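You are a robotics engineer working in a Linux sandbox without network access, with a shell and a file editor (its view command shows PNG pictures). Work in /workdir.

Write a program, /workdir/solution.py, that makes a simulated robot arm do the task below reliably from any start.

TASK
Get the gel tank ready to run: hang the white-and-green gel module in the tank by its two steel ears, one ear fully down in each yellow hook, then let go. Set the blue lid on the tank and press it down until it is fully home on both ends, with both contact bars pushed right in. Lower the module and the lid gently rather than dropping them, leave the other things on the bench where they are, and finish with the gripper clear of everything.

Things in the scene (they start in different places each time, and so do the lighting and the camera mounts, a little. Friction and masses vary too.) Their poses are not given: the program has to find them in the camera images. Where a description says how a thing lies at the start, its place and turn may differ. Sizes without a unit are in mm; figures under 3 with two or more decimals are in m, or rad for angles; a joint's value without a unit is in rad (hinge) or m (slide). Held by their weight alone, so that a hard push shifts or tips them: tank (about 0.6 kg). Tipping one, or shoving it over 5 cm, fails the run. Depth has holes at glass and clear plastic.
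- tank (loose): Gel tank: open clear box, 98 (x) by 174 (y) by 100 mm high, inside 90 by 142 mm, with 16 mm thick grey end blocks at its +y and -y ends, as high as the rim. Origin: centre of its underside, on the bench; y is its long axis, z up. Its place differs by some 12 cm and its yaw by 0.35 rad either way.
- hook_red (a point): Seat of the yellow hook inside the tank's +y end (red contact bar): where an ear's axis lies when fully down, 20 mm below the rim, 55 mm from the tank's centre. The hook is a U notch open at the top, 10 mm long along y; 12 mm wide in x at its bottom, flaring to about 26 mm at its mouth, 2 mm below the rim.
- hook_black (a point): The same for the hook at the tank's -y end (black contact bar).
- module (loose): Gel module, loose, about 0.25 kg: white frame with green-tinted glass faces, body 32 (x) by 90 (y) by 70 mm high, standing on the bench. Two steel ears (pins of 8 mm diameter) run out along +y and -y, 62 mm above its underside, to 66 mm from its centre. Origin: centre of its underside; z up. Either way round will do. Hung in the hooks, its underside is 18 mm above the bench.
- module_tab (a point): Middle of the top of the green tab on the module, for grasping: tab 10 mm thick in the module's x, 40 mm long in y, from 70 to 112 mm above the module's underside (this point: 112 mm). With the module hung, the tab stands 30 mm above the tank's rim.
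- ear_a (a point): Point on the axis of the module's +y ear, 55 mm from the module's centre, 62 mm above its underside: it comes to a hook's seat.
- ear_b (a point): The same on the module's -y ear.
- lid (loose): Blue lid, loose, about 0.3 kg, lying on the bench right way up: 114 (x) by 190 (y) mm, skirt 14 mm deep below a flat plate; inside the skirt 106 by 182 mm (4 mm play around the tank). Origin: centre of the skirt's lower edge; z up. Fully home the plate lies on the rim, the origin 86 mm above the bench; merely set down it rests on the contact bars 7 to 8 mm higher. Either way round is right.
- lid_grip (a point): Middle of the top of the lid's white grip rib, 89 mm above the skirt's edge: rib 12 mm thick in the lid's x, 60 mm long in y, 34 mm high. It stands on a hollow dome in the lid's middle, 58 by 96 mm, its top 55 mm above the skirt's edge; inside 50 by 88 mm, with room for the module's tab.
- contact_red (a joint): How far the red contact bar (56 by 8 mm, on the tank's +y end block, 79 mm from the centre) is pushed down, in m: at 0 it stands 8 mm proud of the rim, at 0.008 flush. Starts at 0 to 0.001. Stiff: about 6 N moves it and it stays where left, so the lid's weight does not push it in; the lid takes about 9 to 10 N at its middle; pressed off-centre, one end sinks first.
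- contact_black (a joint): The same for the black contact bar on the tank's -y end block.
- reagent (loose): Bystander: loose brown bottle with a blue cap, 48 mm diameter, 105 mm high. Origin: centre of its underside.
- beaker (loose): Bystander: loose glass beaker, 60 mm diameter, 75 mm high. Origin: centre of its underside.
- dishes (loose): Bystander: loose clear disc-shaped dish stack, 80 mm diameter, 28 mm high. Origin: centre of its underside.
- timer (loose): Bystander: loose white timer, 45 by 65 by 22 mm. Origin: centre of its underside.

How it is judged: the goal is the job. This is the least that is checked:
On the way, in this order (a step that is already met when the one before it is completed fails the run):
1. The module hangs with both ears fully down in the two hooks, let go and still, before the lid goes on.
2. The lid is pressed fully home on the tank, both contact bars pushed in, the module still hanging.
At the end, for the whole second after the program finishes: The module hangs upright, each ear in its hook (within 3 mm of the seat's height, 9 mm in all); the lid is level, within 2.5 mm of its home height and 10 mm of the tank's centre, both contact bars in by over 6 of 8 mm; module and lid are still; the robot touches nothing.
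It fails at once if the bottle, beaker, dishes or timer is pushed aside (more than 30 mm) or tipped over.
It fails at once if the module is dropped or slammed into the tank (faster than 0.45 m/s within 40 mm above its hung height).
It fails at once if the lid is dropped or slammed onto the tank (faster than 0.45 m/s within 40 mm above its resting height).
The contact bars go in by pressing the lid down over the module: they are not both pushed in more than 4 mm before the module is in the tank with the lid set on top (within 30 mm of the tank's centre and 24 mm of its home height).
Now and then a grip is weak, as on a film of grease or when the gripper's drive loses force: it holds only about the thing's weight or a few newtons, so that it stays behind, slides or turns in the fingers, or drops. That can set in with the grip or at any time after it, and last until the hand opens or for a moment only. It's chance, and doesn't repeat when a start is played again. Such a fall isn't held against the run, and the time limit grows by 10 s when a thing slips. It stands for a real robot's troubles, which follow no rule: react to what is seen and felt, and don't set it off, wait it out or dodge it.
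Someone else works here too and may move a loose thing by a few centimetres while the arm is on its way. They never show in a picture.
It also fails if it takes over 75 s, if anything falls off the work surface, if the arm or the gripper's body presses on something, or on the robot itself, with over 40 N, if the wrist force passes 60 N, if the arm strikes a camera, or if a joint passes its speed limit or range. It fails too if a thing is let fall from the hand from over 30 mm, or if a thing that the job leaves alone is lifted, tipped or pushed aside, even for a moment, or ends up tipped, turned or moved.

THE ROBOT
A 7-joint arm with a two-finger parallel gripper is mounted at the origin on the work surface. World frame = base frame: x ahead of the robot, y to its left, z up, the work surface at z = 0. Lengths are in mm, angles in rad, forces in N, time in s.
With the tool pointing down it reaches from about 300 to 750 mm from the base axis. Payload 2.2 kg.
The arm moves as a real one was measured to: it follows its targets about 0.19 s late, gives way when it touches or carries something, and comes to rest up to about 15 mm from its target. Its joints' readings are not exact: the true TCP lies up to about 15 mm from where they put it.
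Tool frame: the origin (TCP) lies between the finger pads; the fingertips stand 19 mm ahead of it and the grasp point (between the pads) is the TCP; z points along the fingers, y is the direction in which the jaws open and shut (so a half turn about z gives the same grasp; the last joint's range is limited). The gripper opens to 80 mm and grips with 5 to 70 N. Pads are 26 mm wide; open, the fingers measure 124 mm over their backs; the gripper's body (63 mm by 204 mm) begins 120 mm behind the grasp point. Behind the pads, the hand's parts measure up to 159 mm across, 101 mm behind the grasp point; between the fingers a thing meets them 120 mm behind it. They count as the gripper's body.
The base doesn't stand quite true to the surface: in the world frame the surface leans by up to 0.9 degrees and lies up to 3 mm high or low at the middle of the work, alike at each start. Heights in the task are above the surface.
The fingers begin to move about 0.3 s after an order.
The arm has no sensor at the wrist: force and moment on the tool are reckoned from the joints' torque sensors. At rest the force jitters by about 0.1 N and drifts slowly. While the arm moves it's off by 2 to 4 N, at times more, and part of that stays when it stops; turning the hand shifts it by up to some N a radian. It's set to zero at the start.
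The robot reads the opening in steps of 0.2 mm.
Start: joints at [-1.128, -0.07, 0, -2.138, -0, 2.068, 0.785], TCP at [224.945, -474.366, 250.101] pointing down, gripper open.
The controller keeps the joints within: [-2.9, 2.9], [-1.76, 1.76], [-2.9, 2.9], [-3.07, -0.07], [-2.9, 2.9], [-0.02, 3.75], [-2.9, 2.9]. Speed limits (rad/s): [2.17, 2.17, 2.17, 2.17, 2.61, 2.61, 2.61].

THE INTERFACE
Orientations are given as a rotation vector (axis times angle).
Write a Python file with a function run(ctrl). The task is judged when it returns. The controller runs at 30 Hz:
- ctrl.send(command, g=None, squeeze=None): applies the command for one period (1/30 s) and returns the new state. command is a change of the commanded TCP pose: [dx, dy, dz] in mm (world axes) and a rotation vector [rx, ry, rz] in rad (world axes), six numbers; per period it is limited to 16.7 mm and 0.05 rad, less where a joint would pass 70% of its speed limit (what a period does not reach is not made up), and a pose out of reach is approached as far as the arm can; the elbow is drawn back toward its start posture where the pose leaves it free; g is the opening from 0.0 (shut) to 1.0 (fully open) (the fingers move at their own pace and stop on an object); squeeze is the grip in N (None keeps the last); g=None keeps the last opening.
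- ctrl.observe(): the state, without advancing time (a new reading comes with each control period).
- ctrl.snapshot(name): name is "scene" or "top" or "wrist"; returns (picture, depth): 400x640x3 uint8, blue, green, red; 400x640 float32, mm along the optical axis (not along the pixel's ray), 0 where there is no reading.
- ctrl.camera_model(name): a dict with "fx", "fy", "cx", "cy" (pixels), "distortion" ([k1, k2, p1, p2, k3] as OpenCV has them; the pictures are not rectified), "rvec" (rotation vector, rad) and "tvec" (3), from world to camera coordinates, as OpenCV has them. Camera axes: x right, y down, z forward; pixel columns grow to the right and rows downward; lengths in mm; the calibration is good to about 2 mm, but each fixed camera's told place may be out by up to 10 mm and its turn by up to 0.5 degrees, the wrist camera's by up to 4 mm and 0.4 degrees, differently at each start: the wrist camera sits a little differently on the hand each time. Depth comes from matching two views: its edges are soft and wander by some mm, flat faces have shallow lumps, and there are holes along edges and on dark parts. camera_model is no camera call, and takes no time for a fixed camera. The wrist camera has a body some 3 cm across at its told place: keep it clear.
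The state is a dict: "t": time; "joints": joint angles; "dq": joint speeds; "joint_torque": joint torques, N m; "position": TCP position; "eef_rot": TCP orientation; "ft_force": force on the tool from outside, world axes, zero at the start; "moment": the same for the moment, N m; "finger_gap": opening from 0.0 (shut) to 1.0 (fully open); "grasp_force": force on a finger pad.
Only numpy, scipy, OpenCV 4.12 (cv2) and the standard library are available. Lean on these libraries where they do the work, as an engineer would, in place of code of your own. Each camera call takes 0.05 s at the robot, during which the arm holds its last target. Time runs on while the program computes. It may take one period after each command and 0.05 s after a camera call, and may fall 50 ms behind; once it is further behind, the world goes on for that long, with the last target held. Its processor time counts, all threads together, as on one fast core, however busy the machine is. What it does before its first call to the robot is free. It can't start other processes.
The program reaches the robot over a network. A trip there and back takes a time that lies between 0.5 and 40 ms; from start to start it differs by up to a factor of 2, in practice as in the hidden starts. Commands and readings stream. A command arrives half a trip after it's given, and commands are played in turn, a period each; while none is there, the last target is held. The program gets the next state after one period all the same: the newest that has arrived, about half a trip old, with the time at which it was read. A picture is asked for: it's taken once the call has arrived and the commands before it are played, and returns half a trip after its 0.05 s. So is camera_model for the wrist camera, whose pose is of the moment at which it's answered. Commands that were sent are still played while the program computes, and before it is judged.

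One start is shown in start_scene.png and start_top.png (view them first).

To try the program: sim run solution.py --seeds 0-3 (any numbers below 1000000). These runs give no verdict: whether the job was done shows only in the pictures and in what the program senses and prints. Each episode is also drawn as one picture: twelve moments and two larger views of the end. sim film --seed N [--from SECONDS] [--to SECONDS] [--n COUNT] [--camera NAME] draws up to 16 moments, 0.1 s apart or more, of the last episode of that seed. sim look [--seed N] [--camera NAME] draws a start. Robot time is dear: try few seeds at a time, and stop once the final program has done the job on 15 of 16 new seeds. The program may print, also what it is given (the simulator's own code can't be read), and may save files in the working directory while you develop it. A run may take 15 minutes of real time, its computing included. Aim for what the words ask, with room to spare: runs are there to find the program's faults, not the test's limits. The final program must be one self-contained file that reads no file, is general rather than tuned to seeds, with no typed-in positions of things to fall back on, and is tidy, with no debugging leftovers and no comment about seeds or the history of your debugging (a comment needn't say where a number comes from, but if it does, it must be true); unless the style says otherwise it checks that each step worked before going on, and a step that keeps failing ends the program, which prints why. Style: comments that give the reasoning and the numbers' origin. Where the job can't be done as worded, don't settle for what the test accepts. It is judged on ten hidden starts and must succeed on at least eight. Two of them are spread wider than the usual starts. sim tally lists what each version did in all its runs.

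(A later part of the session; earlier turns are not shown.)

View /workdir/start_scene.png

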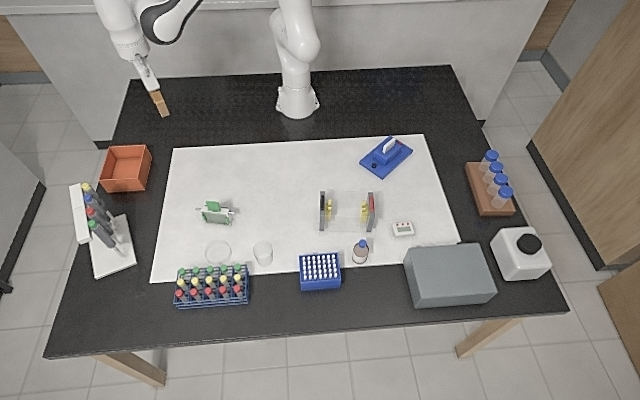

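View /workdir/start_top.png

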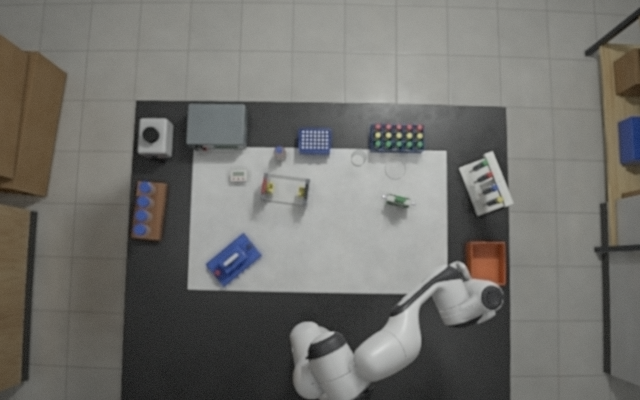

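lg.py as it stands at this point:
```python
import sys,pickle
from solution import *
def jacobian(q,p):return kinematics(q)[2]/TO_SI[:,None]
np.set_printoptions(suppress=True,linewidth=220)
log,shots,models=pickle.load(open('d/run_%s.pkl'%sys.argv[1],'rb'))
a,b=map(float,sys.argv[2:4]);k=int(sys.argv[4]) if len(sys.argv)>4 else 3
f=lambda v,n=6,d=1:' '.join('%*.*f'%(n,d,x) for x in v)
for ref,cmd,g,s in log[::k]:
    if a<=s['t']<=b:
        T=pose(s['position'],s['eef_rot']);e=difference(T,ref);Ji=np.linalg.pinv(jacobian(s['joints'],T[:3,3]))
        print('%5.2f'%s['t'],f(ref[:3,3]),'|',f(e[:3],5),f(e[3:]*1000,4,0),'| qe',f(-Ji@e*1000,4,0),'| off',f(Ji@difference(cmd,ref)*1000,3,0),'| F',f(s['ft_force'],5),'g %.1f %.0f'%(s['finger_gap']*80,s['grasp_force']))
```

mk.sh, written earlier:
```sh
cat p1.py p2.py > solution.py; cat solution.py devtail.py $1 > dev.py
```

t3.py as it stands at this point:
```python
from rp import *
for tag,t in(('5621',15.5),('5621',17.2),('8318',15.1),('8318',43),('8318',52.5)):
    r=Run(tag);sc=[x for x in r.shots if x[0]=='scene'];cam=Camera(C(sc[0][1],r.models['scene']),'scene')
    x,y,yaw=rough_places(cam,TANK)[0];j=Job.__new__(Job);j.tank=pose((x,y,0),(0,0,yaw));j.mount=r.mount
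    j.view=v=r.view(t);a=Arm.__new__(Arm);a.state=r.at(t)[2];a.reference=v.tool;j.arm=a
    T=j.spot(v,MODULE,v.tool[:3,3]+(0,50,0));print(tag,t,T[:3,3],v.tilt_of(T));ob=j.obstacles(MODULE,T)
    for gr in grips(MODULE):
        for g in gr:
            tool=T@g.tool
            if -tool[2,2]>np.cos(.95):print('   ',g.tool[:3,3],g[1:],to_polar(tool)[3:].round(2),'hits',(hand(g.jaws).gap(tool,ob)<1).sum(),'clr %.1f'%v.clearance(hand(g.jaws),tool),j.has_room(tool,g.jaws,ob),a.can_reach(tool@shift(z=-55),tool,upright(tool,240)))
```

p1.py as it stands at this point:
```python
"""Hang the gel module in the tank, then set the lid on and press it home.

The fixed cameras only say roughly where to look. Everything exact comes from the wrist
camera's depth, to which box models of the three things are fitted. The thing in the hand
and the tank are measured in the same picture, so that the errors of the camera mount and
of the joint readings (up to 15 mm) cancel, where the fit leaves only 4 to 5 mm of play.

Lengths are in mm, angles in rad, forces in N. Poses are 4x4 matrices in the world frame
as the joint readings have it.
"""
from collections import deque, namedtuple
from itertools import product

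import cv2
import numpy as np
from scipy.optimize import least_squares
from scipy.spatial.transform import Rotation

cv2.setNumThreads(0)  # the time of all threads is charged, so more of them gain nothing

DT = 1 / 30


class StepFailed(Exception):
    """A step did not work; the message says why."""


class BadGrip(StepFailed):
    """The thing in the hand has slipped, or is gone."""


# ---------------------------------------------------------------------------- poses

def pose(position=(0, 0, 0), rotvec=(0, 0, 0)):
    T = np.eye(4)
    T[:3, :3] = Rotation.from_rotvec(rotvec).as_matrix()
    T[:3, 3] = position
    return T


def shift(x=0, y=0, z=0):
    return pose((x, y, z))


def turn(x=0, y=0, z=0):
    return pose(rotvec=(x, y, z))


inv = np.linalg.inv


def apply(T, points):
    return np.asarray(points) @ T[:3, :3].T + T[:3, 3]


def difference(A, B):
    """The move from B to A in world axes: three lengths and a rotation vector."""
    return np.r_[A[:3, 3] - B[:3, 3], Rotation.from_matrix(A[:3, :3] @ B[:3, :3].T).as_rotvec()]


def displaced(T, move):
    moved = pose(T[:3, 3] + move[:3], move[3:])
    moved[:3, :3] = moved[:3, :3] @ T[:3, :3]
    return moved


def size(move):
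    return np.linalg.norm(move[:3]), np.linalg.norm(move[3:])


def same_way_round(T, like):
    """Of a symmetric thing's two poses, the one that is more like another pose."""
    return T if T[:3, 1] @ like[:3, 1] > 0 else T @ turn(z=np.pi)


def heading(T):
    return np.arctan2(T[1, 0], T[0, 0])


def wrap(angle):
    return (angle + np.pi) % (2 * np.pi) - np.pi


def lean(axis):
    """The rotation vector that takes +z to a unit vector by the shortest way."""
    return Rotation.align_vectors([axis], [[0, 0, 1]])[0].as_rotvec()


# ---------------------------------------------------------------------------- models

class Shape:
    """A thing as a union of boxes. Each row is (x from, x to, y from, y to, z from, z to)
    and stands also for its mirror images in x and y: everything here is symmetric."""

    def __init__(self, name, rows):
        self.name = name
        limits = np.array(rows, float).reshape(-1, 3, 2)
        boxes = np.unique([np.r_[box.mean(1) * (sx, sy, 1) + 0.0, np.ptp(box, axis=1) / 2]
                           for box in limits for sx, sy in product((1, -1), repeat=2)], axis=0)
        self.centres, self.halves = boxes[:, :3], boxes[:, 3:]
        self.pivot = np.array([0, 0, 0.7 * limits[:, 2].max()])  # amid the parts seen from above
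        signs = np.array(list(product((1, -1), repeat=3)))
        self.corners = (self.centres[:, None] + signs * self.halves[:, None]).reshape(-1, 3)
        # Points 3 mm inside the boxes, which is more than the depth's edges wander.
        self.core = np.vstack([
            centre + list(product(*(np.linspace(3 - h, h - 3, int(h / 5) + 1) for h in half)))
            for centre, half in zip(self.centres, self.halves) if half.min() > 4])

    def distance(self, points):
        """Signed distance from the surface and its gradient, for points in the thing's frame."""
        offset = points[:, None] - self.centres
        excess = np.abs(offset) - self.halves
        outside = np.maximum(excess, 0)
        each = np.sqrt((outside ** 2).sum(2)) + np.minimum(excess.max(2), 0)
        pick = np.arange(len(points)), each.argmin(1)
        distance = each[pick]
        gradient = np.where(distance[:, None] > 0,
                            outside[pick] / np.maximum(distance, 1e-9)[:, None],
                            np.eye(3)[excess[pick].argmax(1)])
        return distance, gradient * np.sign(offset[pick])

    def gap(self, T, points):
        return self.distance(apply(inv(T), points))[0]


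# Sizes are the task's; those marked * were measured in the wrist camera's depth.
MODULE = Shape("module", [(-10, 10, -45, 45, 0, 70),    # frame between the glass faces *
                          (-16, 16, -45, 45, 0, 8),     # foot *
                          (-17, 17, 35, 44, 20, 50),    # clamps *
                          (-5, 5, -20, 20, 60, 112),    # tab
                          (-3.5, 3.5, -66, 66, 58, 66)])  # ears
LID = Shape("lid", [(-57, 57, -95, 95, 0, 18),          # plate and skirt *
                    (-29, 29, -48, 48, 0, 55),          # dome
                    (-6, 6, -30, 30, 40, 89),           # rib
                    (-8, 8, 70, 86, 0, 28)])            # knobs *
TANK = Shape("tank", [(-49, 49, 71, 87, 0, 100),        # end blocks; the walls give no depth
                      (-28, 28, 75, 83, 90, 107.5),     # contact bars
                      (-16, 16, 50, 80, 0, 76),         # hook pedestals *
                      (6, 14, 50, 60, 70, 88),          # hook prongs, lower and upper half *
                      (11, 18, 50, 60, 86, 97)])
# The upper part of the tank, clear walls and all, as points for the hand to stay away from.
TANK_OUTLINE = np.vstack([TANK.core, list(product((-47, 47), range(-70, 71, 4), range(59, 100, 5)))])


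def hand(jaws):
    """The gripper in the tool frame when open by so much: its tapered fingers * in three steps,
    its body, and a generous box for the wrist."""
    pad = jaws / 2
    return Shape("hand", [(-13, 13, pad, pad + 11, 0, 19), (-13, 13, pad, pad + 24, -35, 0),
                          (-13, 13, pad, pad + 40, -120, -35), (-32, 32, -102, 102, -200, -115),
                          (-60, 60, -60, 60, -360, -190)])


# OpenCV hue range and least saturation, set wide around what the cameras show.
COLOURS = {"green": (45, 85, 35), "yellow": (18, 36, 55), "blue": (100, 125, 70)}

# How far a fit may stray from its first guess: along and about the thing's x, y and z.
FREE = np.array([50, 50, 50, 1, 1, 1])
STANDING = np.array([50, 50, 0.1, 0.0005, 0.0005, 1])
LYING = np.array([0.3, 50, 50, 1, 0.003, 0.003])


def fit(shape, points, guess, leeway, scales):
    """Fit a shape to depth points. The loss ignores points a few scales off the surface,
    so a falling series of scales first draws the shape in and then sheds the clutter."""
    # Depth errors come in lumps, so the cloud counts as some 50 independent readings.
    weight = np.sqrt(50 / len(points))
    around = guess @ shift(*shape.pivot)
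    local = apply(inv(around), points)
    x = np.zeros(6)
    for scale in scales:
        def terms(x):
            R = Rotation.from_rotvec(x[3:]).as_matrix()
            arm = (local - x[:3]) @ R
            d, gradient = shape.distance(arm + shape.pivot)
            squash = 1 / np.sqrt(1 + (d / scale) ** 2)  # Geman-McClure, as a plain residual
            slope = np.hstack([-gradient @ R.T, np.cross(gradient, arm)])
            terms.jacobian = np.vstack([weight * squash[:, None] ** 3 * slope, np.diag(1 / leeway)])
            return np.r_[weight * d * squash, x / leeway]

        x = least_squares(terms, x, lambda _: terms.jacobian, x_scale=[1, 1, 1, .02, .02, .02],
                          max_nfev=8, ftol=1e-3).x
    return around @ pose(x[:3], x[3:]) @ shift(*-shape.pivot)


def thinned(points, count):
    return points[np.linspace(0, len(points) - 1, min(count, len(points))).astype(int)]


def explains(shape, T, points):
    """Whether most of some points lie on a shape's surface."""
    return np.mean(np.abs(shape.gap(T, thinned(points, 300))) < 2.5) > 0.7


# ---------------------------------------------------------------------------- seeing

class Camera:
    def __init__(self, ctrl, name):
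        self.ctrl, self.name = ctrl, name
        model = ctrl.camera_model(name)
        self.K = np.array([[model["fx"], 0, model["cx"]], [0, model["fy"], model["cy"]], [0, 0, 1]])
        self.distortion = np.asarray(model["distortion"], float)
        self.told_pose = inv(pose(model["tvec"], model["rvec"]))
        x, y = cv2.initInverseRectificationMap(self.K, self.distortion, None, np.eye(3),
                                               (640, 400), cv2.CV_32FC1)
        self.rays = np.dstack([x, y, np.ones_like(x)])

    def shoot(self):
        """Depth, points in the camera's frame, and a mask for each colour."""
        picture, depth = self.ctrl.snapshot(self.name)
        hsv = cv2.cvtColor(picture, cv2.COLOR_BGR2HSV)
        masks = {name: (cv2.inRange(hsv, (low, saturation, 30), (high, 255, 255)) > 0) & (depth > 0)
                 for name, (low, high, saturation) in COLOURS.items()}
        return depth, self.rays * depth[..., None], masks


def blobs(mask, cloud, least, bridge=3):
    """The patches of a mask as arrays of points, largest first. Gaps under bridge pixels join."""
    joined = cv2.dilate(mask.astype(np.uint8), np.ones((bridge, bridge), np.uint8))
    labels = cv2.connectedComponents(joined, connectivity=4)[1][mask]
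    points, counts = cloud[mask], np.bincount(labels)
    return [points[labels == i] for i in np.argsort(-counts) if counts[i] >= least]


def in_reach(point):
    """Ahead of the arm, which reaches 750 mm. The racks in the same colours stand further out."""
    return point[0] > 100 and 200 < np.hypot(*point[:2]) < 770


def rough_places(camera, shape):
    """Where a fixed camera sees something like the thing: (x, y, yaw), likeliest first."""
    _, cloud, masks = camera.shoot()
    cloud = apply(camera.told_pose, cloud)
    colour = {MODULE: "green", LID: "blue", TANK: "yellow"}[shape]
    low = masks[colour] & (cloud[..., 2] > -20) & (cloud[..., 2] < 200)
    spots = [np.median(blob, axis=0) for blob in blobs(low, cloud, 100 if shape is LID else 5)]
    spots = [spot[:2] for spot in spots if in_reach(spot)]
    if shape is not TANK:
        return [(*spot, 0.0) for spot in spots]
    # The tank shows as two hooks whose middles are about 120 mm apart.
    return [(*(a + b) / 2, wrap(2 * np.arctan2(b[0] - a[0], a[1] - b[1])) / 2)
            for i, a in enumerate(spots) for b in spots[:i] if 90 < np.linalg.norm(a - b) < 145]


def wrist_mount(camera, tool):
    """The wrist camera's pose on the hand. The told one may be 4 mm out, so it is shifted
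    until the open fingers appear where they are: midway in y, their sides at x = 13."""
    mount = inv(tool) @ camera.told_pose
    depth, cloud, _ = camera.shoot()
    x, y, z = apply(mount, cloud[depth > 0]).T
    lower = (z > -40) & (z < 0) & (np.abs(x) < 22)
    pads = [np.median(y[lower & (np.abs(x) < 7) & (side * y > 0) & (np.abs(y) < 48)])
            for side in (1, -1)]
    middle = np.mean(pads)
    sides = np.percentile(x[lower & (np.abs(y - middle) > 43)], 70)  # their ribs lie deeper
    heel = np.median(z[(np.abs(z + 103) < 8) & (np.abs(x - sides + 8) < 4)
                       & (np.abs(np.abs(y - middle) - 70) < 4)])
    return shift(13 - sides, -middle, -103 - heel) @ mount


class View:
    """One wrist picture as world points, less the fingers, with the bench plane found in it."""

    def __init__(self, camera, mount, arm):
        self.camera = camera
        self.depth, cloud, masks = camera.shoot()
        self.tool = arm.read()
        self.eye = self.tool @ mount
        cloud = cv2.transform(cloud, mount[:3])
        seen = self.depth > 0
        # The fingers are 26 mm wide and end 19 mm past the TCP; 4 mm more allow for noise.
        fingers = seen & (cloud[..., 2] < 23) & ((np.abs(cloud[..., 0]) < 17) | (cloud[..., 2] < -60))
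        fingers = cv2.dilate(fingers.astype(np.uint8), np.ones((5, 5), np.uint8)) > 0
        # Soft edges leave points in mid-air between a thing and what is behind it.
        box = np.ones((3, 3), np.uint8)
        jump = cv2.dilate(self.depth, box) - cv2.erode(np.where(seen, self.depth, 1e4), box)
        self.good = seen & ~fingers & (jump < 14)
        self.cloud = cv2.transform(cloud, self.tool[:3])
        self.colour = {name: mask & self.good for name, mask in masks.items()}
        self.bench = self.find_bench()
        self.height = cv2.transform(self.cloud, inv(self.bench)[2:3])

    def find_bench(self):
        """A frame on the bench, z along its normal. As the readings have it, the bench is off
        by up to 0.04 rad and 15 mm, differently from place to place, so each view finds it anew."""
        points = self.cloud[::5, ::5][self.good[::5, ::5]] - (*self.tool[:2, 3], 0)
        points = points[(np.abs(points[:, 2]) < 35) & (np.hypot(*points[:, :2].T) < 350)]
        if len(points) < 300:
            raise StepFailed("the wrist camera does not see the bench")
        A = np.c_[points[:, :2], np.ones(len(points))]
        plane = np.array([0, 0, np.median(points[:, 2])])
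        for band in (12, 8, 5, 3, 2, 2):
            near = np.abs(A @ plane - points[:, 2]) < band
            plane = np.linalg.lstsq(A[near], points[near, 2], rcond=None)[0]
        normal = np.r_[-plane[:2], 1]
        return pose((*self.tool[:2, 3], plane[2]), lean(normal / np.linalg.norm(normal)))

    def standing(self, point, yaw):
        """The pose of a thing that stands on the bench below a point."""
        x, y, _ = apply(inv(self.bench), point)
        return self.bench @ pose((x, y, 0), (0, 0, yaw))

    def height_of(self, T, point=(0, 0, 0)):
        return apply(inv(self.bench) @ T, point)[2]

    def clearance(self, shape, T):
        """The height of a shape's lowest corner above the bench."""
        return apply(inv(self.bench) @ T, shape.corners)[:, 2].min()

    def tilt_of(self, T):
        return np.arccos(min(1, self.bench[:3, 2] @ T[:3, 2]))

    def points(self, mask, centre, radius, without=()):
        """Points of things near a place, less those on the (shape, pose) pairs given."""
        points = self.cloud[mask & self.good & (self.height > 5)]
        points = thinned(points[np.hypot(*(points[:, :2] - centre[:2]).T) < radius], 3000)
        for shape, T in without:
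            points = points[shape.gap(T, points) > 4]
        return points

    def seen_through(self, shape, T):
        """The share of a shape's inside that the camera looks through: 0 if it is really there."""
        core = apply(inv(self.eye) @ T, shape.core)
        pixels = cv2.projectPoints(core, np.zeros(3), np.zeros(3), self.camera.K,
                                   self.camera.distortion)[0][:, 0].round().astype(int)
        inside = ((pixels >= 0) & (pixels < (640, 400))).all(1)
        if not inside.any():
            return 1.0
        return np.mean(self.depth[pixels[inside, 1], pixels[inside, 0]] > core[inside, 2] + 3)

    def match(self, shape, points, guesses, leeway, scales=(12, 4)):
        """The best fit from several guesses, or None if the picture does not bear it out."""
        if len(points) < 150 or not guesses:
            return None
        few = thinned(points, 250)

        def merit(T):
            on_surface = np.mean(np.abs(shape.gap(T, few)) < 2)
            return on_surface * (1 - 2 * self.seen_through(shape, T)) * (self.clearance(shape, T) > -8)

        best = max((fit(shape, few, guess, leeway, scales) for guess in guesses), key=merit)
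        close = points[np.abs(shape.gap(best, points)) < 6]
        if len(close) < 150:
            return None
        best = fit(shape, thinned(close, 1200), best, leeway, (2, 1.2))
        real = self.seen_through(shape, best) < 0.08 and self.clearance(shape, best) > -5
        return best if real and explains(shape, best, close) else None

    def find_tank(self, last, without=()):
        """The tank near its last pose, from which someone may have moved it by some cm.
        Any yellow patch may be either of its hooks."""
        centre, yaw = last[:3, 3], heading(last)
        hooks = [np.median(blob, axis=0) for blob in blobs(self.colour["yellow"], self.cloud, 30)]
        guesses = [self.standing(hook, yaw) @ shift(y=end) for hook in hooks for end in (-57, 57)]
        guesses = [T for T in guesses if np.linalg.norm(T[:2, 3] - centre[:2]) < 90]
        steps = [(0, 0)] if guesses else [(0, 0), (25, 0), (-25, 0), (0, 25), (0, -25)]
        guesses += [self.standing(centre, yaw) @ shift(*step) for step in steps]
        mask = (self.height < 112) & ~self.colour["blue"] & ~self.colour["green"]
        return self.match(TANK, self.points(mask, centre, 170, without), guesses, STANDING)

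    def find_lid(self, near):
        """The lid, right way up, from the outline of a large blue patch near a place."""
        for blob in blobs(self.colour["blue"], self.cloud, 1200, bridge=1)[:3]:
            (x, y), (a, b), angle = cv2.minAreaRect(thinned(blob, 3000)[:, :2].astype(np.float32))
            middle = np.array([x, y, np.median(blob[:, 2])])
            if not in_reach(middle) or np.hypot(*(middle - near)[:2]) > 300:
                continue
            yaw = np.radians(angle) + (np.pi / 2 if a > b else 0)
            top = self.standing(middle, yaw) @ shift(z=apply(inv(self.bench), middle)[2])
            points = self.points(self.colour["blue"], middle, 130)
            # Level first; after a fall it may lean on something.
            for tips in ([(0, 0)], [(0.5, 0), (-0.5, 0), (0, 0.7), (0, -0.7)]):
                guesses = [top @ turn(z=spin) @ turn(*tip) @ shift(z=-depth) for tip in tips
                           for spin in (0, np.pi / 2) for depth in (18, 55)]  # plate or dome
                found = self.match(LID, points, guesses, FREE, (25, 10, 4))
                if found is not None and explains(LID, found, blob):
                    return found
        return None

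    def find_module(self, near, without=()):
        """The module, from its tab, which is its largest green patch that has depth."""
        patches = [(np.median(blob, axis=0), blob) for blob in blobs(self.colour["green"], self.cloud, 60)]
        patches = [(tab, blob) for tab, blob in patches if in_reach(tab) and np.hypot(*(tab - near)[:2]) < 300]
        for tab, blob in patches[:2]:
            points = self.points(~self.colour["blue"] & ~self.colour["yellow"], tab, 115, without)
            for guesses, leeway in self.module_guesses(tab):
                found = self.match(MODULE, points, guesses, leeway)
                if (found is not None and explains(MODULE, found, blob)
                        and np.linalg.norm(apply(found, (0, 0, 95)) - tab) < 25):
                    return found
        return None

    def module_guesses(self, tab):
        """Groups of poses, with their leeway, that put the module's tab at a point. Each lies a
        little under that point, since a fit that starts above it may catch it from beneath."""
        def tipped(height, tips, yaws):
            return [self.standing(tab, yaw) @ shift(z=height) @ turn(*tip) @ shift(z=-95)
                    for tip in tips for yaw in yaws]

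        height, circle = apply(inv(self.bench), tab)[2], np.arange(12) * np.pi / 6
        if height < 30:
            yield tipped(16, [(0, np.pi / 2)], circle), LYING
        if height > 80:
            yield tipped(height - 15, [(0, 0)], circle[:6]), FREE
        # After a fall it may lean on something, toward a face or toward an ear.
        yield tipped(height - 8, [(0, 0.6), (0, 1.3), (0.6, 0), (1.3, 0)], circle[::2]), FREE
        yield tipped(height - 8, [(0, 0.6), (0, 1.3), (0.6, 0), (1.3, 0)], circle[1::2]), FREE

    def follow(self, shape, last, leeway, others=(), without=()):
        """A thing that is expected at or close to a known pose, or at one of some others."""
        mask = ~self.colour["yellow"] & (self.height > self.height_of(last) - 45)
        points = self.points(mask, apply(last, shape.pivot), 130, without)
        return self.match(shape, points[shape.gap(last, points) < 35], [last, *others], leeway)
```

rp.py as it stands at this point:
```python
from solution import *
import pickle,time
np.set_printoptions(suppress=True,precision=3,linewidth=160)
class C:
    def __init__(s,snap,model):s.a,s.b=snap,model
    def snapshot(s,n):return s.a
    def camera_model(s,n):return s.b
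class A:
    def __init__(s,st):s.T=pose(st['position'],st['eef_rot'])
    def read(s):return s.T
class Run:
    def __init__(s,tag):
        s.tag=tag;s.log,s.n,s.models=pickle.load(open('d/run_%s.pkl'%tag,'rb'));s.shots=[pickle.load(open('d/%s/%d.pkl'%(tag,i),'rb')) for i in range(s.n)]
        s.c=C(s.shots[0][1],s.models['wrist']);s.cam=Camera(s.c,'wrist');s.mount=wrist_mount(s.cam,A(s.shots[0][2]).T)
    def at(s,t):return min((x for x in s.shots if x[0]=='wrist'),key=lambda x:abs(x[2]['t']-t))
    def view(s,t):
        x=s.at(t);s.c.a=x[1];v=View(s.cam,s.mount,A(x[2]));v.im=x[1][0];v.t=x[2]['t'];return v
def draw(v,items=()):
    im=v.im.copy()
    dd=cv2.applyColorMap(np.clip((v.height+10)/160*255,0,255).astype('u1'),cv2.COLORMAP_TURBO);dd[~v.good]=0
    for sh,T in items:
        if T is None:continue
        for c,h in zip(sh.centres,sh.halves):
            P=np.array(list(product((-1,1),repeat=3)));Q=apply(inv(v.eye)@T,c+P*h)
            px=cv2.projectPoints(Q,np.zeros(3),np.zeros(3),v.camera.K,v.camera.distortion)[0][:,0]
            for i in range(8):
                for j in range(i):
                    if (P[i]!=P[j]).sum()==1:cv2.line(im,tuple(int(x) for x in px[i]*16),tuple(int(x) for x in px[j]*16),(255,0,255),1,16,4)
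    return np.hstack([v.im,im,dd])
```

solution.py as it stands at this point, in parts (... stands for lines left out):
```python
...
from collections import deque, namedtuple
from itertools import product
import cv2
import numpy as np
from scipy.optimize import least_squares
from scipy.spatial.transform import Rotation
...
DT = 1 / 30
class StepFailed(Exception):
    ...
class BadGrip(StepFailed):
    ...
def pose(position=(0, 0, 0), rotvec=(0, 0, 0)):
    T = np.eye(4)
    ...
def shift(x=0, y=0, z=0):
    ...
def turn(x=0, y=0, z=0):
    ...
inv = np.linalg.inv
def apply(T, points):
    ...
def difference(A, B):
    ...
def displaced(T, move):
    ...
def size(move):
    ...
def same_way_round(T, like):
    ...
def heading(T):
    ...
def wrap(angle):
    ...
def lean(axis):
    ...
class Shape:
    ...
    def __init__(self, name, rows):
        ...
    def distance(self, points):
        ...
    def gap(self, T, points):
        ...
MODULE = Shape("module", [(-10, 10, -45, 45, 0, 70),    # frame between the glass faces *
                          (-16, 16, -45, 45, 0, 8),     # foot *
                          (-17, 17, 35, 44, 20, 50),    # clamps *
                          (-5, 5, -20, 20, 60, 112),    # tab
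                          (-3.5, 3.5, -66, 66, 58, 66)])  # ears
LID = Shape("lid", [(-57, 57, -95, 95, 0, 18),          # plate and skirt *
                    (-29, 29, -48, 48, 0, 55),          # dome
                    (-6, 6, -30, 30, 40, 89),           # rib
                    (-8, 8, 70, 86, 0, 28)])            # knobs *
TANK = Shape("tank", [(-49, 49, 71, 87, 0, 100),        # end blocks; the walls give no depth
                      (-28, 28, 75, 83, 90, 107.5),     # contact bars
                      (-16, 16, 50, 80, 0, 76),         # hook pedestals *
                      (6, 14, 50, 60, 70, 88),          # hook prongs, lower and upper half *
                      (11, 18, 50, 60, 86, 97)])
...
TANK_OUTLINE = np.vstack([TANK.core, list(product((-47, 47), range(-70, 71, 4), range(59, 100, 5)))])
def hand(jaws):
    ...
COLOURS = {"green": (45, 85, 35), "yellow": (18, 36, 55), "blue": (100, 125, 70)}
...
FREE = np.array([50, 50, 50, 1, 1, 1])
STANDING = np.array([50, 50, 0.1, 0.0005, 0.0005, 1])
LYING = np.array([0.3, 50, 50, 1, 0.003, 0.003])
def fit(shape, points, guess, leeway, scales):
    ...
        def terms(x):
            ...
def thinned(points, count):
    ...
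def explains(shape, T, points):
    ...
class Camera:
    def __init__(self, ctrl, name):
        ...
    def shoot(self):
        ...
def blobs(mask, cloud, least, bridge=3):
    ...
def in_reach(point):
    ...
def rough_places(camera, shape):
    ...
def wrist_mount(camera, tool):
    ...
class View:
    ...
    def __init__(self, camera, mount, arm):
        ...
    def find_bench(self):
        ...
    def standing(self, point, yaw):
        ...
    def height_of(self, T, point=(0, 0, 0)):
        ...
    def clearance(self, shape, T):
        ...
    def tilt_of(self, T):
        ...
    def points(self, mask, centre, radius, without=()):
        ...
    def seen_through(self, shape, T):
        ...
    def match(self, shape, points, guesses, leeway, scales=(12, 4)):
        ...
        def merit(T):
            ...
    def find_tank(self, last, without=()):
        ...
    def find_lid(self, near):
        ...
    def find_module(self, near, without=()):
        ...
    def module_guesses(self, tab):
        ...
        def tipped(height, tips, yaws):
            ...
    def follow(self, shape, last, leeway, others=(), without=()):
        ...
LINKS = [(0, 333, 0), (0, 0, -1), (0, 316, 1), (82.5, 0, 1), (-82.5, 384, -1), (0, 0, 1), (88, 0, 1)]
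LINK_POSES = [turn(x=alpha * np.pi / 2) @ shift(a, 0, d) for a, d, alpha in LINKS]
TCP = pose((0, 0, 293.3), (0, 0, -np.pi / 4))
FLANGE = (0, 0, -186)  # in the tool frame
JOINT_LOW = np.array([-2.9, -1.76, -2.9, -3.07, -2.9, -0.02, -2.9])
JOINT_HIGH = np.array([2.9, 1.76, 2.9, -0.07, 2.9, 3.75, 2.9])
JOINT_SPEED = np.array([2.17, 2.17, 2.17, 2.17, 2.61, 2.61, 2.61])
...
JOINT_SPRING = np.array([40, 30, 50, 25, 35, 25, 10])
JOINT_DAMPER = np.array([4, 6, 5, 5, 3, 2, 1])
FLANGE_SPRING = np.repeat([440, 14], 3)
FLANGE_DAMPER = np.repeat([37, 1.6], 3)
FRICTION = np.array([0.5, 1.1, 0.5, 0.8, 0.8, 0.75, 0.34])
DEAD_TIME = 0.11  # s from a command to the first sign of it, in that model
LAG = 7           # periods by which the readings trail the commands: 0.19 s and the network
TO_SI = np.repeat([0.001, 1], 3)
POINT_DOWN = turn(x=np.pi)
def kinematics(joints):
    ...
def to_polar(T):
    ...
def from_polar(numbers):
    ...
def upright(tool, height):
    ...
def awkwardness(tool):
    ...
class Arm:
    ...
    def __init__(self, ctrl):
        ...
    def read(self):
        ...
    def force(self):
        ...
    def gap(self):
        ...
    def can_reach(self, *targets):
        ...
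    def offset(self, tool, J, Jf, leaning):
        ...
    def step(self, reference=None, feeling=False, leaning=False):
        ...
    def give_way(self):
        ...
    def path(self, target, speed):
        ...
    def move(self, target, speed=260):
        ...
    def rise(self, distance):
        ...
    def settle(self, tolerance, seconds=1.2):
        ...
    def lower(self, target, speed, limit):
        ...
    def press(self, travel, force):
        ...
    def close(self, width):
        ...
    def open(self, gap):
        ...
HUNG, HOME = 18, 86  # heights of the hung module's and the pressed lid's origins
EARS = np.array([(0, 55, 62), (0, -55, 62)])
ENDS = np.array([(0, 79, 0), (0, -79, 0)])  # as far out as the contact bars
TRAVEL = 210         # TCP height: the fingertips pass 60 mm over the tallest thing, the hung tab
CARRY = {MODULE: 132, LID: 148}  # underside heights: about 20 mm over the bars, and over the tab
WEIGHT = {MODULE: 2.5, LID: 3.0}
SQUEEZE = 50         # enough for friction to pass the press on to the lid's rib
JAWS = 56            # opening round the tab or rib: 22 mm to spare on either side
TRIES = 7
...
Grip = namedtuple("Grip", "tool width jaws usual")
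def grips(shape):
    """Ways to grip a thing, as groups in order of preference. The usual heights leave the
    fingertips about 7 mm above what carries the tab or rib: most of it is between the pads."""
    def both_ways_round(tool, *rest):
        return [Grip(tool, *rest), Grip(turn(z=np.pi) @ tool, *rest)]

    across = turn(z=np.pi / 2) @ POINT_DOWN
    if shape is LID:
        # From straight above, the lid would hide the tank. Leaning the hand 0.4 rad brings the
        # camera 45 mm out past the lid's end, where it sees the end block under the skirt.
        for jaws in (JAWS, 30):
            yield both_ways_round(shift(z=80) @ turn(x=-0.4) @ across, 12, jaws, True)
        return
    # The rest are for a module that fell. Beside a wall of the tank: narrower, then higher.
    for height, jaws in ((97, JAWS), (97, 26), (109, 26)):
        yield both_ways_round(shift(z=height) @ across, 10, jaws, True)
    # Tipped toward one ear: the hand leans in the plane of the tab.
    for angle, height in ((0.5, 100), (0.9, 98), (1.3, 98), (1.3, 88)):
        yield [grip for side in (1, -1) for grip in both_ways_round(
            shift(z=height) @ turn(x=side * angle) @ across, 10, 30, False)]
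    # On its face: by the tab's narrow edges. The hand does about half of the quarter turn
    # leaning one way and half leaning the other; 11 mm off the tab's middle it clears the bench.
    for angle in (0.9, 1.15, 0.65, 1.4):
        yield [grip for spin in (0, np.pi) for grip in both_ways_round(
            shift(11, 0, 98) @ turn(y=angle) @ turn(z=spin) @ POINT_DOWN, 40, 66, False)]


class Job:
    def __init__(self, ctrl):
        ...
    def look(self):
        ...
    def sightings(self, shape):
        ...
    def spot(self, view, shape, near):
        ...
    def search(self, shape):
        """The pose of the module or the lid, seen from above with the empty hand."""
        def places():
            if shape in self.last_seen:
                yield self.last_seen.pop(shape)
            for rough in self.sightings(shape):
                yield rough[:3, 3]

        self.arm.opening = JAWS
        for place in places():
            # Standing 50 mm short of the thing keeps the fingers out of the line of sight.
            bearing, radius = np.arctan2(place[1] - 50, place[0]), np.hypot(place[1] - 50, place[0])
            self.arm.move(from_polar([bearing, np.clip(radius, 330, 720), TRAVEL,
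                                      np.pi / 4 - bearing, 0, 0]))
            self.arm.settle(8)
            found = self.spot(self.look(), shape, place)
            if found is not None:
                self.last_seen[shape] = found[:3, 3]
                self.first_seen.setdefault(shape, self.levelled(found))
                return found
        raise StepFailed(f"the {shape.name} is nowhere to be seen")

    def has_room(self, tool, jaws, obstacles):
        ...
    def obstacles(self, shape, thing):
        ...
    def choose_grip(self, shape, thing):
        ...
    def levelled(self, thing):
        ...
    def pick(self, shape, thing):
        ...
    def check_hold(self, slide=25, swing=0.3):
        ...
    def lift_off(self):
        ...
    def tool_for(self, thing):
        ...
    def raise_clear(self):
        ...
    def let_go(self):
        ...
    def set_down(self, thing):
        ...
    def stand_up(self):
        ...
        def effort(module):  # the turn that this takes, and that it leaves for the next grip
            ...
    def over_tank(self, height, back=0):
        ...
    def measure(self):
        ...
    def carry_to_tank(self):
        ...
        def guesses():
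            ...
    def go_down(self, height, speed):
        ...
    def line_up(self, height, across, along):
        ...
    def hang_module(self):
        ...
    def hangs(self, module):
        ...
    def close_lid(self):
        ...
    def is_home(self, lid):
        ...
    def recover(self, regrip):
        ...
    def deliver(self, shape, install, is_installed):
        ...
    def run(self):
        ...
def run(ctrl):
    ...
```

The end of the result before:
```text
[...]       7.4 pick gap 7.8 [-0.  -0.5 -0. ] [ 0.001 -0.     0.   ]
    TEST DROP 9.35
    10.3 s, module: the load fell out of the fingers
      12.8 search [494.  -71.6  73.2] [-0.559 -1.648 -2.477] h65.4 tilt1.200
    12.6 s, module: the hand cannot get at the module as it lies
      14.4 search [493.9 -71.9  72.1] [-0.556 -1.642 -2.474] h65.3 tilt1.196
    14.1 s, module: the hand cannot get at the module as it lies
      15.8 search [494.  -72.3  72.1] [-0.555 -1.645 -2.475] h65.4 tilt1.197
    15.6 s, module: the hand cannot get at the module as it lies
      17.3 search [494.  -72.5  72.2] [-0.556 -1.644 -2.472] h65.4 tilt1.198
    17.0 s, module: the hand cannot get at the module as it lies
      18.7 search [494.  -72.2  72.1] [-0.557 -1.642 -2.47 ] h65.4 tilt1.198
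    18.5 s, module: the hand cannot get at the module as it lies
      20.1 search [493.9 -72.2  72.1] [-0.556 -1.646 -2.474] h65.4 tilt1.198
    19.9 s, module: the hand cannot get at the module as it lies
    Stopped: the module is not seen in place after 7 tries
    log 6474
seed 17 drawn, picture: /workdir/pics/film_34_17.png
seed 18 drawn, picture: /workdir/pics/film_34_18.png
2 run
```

```bash
cd /workdir; python3 - <<'E'
from rp import *
r=Run('8608');o=[]
print([round(x[2]['t'],1) for x in r.shots])
v=r.view(13.5);T=v.find_module(np.array([568,-141,0]));o.append(draw(v,[(MODULE,T)]))
g=shift(-11,0,98)@turn(2.829,0,1.366)
for t in(19,20.9,32.6):
    v=r.view(t);o.append(draw(v,[(MODULE,v.tool@inv(g))]))
r=Run('6474');v=r.view(12.6);T=v.find_module(np.array([494,-71,0]));o.append(draw(v,[(MODULE,T)]))
cv2.imwrite('a.png',np.vstack(o))
E
sed -i "s/^for tag,t in.*/for tag,t in(('6474',12.6),):/; s/if -tool\[2,2\]>np.cos(.95)/if -tool[2,2]>np.cos(1.1)/" t3.py; python3 t3.py; python3 lg.py 8608 31.4 33 4| cut -c1-50,138-
```

View /workdir/a.png

```text
[0.2, 0.3, 0.3, 3.6, 5.1, 6.4, 7.0, 8.8, 13.3, 16.8, 17.5, 18.6, 19.3, 20.9, 25.1, 28.4, 29.1, 30.3, 31.0, 32.6, 36.9, 40.2, 40.9, 42.0, 43.6, 47.9, 50.4, 51.5, 52.0, 53.6, 56.2, 60.9, 62.5, 63.8, 65.7, 68.2, 70.1, 71.7, 73.3]
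6474 12.6 [493.969 -71.629  73.284] 1.2022227401293892
    [  0.   0. 100.] (10, 30, False) [ 0.77 -0.67  0.39] hits 102 clr 70.3 False True
    [  0.   0. 100.] (10, 30, False) [-2.37 -0.67  0.39] hits 102 clr 70.3 False False
    [ 0.  0. 98.] (10, 30, False) [ 0.69 -0.26  0.4 ] hits 47 clr 70.7 False True
    [ 0.  0. 98.] (10, 30, False) [-2.45 -0.26  0.4 ] hits 47 clr 70.7 False True
    [ 0.  0. 98.] (10, 30, False) [0.62 0.15 0.36] hits 28 clr 71.8 False True
    [ 0.  0. 98.] (10, 30, False) [-2.53  0.15  0.36] hits 28 clr 71.8 False True
    [ 0.  0. 88.] (10, 30, False) [0.63 0.15 0.36] hits 21 clr 68.2 False True
    [ 0.  0. 88.] (10, 30, False) [-2.51  0.15  0.36] hits 21 clr 68.2 False True
    [11.  0. 98.] (40, 66, False) [ 3.   -0.79 -0.7 ] hits 74 clr 56.0 False False
    [11.  0. 98.] (40, 66, False) [-0.14 -0.79 -0.7 ] hits 74 clr 56.0 False True
    [11.  0. 98.] (40, 66, False) [-3.14 -0.58 -0.91] hits 76 clr 54.4 False False
    [11.  0. 98.] (40, 66, False) [ 0.   -0.58 -0.91] hits 76 clr 54.4 False True
    [11.  0. 98.] (40, 66, False) [ 2.85 -0.96 -0.45] hits 65 clr 55.4 False False
    [11.  0. 98.] (40, 66, False) [-0.29 -0.96 -0.45] hits 65 clr 55.4 False True
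31.48  626.4  -80.1  148.2 |   0.1  -0.3  -0.1   - F  -1.3  -2.9   0.5 g 54.5 0
31.62  626.4  -80.1  148.2 |   0.0  -0.6   0.0   - F  -1.0  -3.1   0.2 g 41.3 0
31.75  626.4  -80.1  148.2 |   0.0  -0.4   0.0   - F  -1.6  -3.2   0.1 g 37.1 50
31.88  626.4  -80.1  150.1 |   0.0  -0.4  -1.8   - F  -1.2  -3.4   0.2 g 37.1 50
32.02  626.4  -80.1  159.9 |  -0.0  -0.4 -11.2   - F  -1.9  -3.4  -2.4 g 37.1 50
32.15  626.4  -80.1  166.2 |  -0.2  -0.6 -15.2     F  -1.4  -3.7  -4.1 g 37.1 50
32.28  626.4  -80.1  166.2 |   0.5  -0.5  -8.3     F  -1.3  -3.0  -2.2 g 37.1 50
32.42  626.4  -80.1  166.2 |   1.1   1.2  -2.3     F  -1.1  -3.0  -2.6 g 37.1 50
32.55  626.4  -80.1  166.2 |   1.5   1.7   0.1     F  -0.7  -3.2  -2.3 g 37.1 50
32.78  627.0  -82.5  165.2 |   0.1   2.6   0.8     F  -0.3  -3.1  -2.8 g 37.1 50
32.92  628.5  -88.2  162.9 |  -1.6   7.6   3.2     F  -0.5  -3.0  -2.7 g 37.1 50
```

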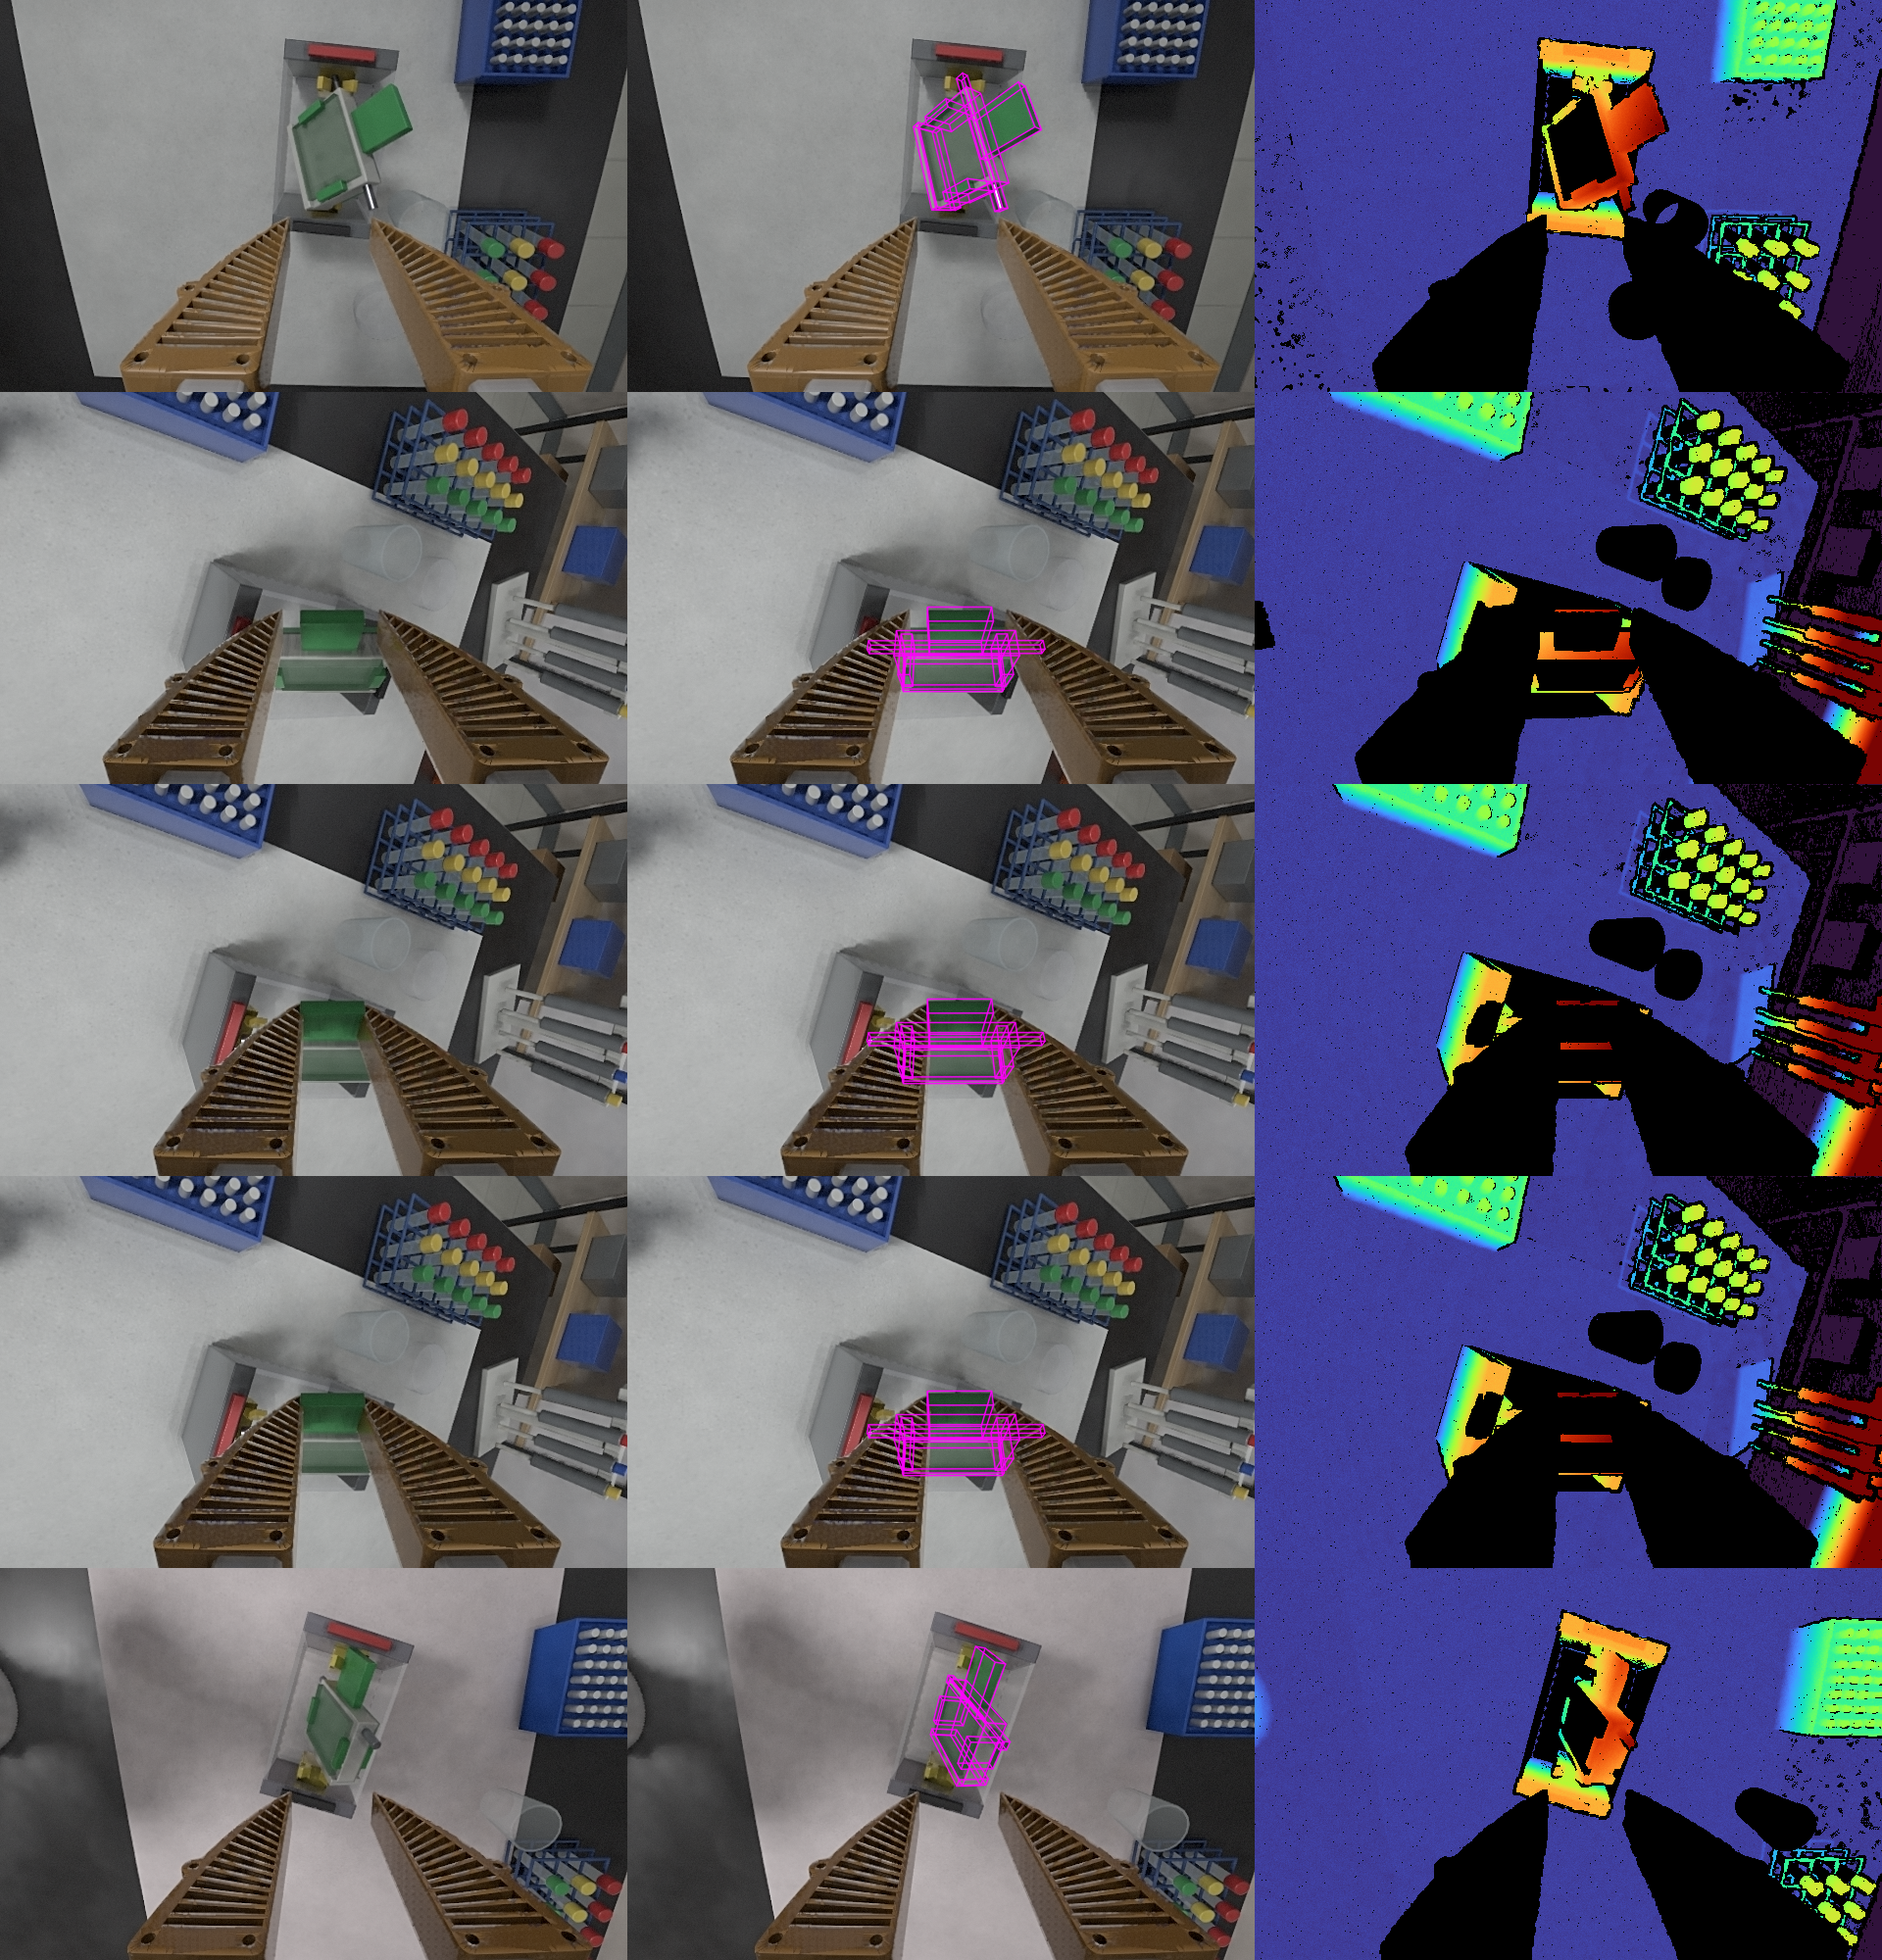

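```bash
cd /workdir; python3 - <<'E'
s=open('p1.py').read()
def rep(a,b):
    global s
    assert a in s,a
    s=s.replace(a,b)
rep('''        fingers = seen & (cloud[..., 2] < 23) & ((np.abs(cloud[..., 0]) < 17) | (cloud[..., 2] < -60))
''','''        x, y, z = cv2.split(cloud)
        fingers = seen & ((z < -60) | (z < 23) & (np.abs(x) < 17) & (np.abs(y) > arm.gap / 2 - 4))
''')
open('p1.py','w').write(s)
s=open('p2.py').read()
rep('''    # Tipped toward one ear: the hand leans in the plane of the tab.
    for angle, height in ((0.5, 100), (0.9, 98), (1.3, 98), (1.3, 88)):
        yield [grip for side in (1, -1) for grip in both_ways_round(
            shift(z=height) @ turn(x=side * angle) @ across, 10, 30, False)]
''','''    # Tipped toward one ear: the hand leans in the plane of the tab, and reaches less deep if
    # the tab rests on something.
    for short, angle, height in product((0, 14, 24), (0.5, 0.9, 1.3), (98, 89)):
        yield [grip for side in (1, -1) for grip in both_ways_round(
            shift(z=height) @ turn(x=side * angle) @ across @ shift(z=-short), 10, 30, False)
            if MODULE.gap(inv(grip.tool), FINGERTIP).min() < 0 < MODULE.gap(inv(grip.tool), PAD_EDGES).min()]
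''') if False else None
rep('''    # Tipped toward one ear: the hand leans in the plane of the tab.
    for angle, height in ((0.5, 100), (0.9, 98), (1.3, 98), (1.3, 88)):
        yield [grip for side in (1, -1) for grip in both_ways_round(
            shift(z=height) @ turn(x=side * angle) @ across, 10, 30, False)]
''','''    # Tipped toward one ear: the hand leans in the plane of the tab, and reaches less deep if
    # the tab rests on something.
    for short, (angle, height) in product((0, 14, 22), ((0.5, 100), (0.9, 97), (1.3, 97), (1.3, 88))):
        yield [grip for side in (1, -1) for grip in both_ways_round(
            shift(z=height) @ turn(x=side * angle) @ across @ shift(z=-short), 10, 30, False)]
''')
rep('''raise StepFailed(f"the {shape.name} is nowhere to be seen")

    def has_room''','''raise StepFailed(f"the {shape.name} is not found: hidden, out of reach or upside down")

    def has_room''')
open('p2.py','w').write(s)
s=open('rp.py').read()
rep("s.T=pose(st['position'],st['eef_rot'])","s.T=pose(st['position'],st['eef_rot']);s.gap=80*st['finger_gap']")
open('rp.py','w').write(s)
E
sh mk.sh h.py; python3 t3.py | grep 'True True'; python3 - <<'E'
from rp import *
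r=Run('8608');g=shift(-11,0,98)@turn(2.829,0,1.366)
for t in(20.9,32.6,43.6):
    j=Job.__new__(Job);v=r.view(t);j.look=lambda:v;j.held=MODULE;j.in_hand=inv(g);j.grip=Grip(g,40,66,False);j.tank=shift(z=-999)
    j.check_hold(99,9);print(difference(j.in_hand@g,np.eye(4)))
E
sim run dev.py --seeds 17,18 | grep -v -e 'hangs False' -e 'is_home False' -e measure| cut -c1-250
```

```text
    [  0.     21.198 102.885] (10, 30, False) [0.62 0.15 0.36] hits 0 clr 91.6 True True
    [ -0.     21.198 102.885] (10, 30, False) [-2.52  0.15  0.36] hits 0 clr 91.6 True True
    [ 0.    21.198 93.885] (10, 30, False) [0.64 0.15 0.36] hits 0 clr 88.4 True True
    [-0.    21.198 93.885] (10, 30, False) [-2.5   0.15  0.36] hits 0 clr 88.4 True True
[-0.442 -2.017  0.05   0.     0.008  0.   ]
[-0.497 -2.304 -0.038 -0.     0.006  0.   ]
[-2.259 -6.942  0.64   0.     0.007  0.   ]
seed 17: ran (66.68 s, 1.71 s of it while the program computed)
  peaks (forces smoothed over 0.04 s; joint_speed as a share of its limit): {'wrist_N': 18.73, 'joint_speed': 0.71}
  printed:
      3.7 search [ 469.7 -335.3    7.9] [-0.012 -0.051 -2.945] h-0.7 tilt0.013
      3.7 choose_grip [ 0.  0. 97.] [ 2.221 -2.221 -0.   ] (10, 56, True)
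      8.1 pick gap 7.8 [0.  0.1 0. ] [-0.001  0.     0.   ]
    TEST DROP 10.175
    11.1 s, module: the load fell out of the fingers
      13.6 search [ 567.8 -141.2   86. ] [-0.63   0.777 -0.02 ] h77.8 tilt0.995
      13.8 choose_grip [-11.   0.  98.] [ 2.829 -0.     1.366] (40, 66, False)
      19.5 pick gap 37.1 [-0.5  0.  -0.9] [0.    0.003 0.   ]
      26.8 set_down 
      29.5 search [ 475.2 -340.1    7.7] [-0.033  0.015  0.186] h-0.7 tilt0.019
      29.5 choose_grip [ 0.  0. 97.] [2.221 2.221 0.   ] (10, 56, True)
      33.3 pick gap 7.8 [ 0.   1.8 -0.3] [ 0.003 -0.     0.   ]
      45.1 search [ 593.7 -119.5   24.8] [-0.026 -0.023 -0.105] h17.3 tilt0.005
      45.1 hangs True [[2.0, 55.4, 79.6], [2.5, -54.6, 79.2]]
      47.7 search [397.2 236.9   2.8] [-0.039  0.02   3.064] h-0.5 tilt0.004
      47.7 choose_grip [ 0.  0. 80.] [-2.002  2.002  0.406] (12, 56, True)
      53.1 pick gap 9.4 [0.  0.6 0. ] [-0.  0.  0.]
      65.3 search [ 589.8 -118.9   92.9] [-0.03   0.042  3.025] h85.3 tilt0.001
      65.3 is_home True [85.2, 85.3]
    Done: the module was seen hanging, and the lid is seen home at both ends.
    log 8608
seed 18: ran (59.98 s, 1.65 s of it while the program computed)
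  peaks (forces smoothed over 0.04 s; joint_speed as a share of its limit): {'wrist_N': 18.14, 'joint_speed': 0.46}; upsets: ['module was moved 35 mm at 2.6 s']
  printed:
      3.7 search [ 481.2 -249.8    7.3] [-0.029 -0.006 -0.134] h-0.6 tilt0.005
      3.7 choose_grip [ 0.  0. 97.] [2.221 2.221 0.   ] (10, 56, True)
      7.4 pick gap 7.8 [-0.  -0.6 -0.1] [ 0.001 -0.     0.   ]
    TEST DROP 9.3667
    10.3 s, module: the load fell out of the fingers
      12.9 search [497.1 -70.6  74.1] [-0.481 -1.601 -2.521] h66.3 tilt1.146
      12.9 choose_grip [  0.   11.  105.7] [ 1.684 -1.684  0.813] (10, 30, False)
      17.1 pick gap 7.8 [-0.  -1.7  0.8] [-0.007  0.    -0.   ]
      24.1 set_down 
      25.1 search [ 487.6 -252.8    7.3] [-0.029  0.001 -0.121] h-0.6 tilt0.011
      25.1 choose_grip [ 0.  0. 97.] [2.221 2.221 0.   ] (10, 56, True)
      28.8 pick gap 7.8 [-0.  -1.1 -0.1] [ 0.001 -0.     0.   ]
      39.5 search [498.3 -31.5  23.6] [-0.019 -0.017 -0.342] h17.2 tilt0.007
      39.5 hangs True [[2.0, 53.7, 79.6], [-0.9, -56.3, 79.1]]
      41.8 search [531.1 337.    3.9] [-0.015 -0.027  0.042] h-0.5 tilt0.001
      41.9 choose_grip [ 0.  0. 80.] [ 2.002  2.002 -0.406] (12, 56, True)
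      46.3 pick gap 9.9 [ 0.   0.2 -0.2] [ 0. -0.  0.]
      58.6 search [496.5 -30.2  91.7] [-0.031  0.031  2.818] h85.4 tilt0.002
      58.6 is_home True [85.3, 85.4]
    Done: the module was seen hanging, and the lid is seen home at both ends.
    log 6474
seed 17 drawn, picture: /workdir/pics/film_36_17.png
seed 18 drawn, picture: /workdir/pics/film_36_18.png
2 run
```

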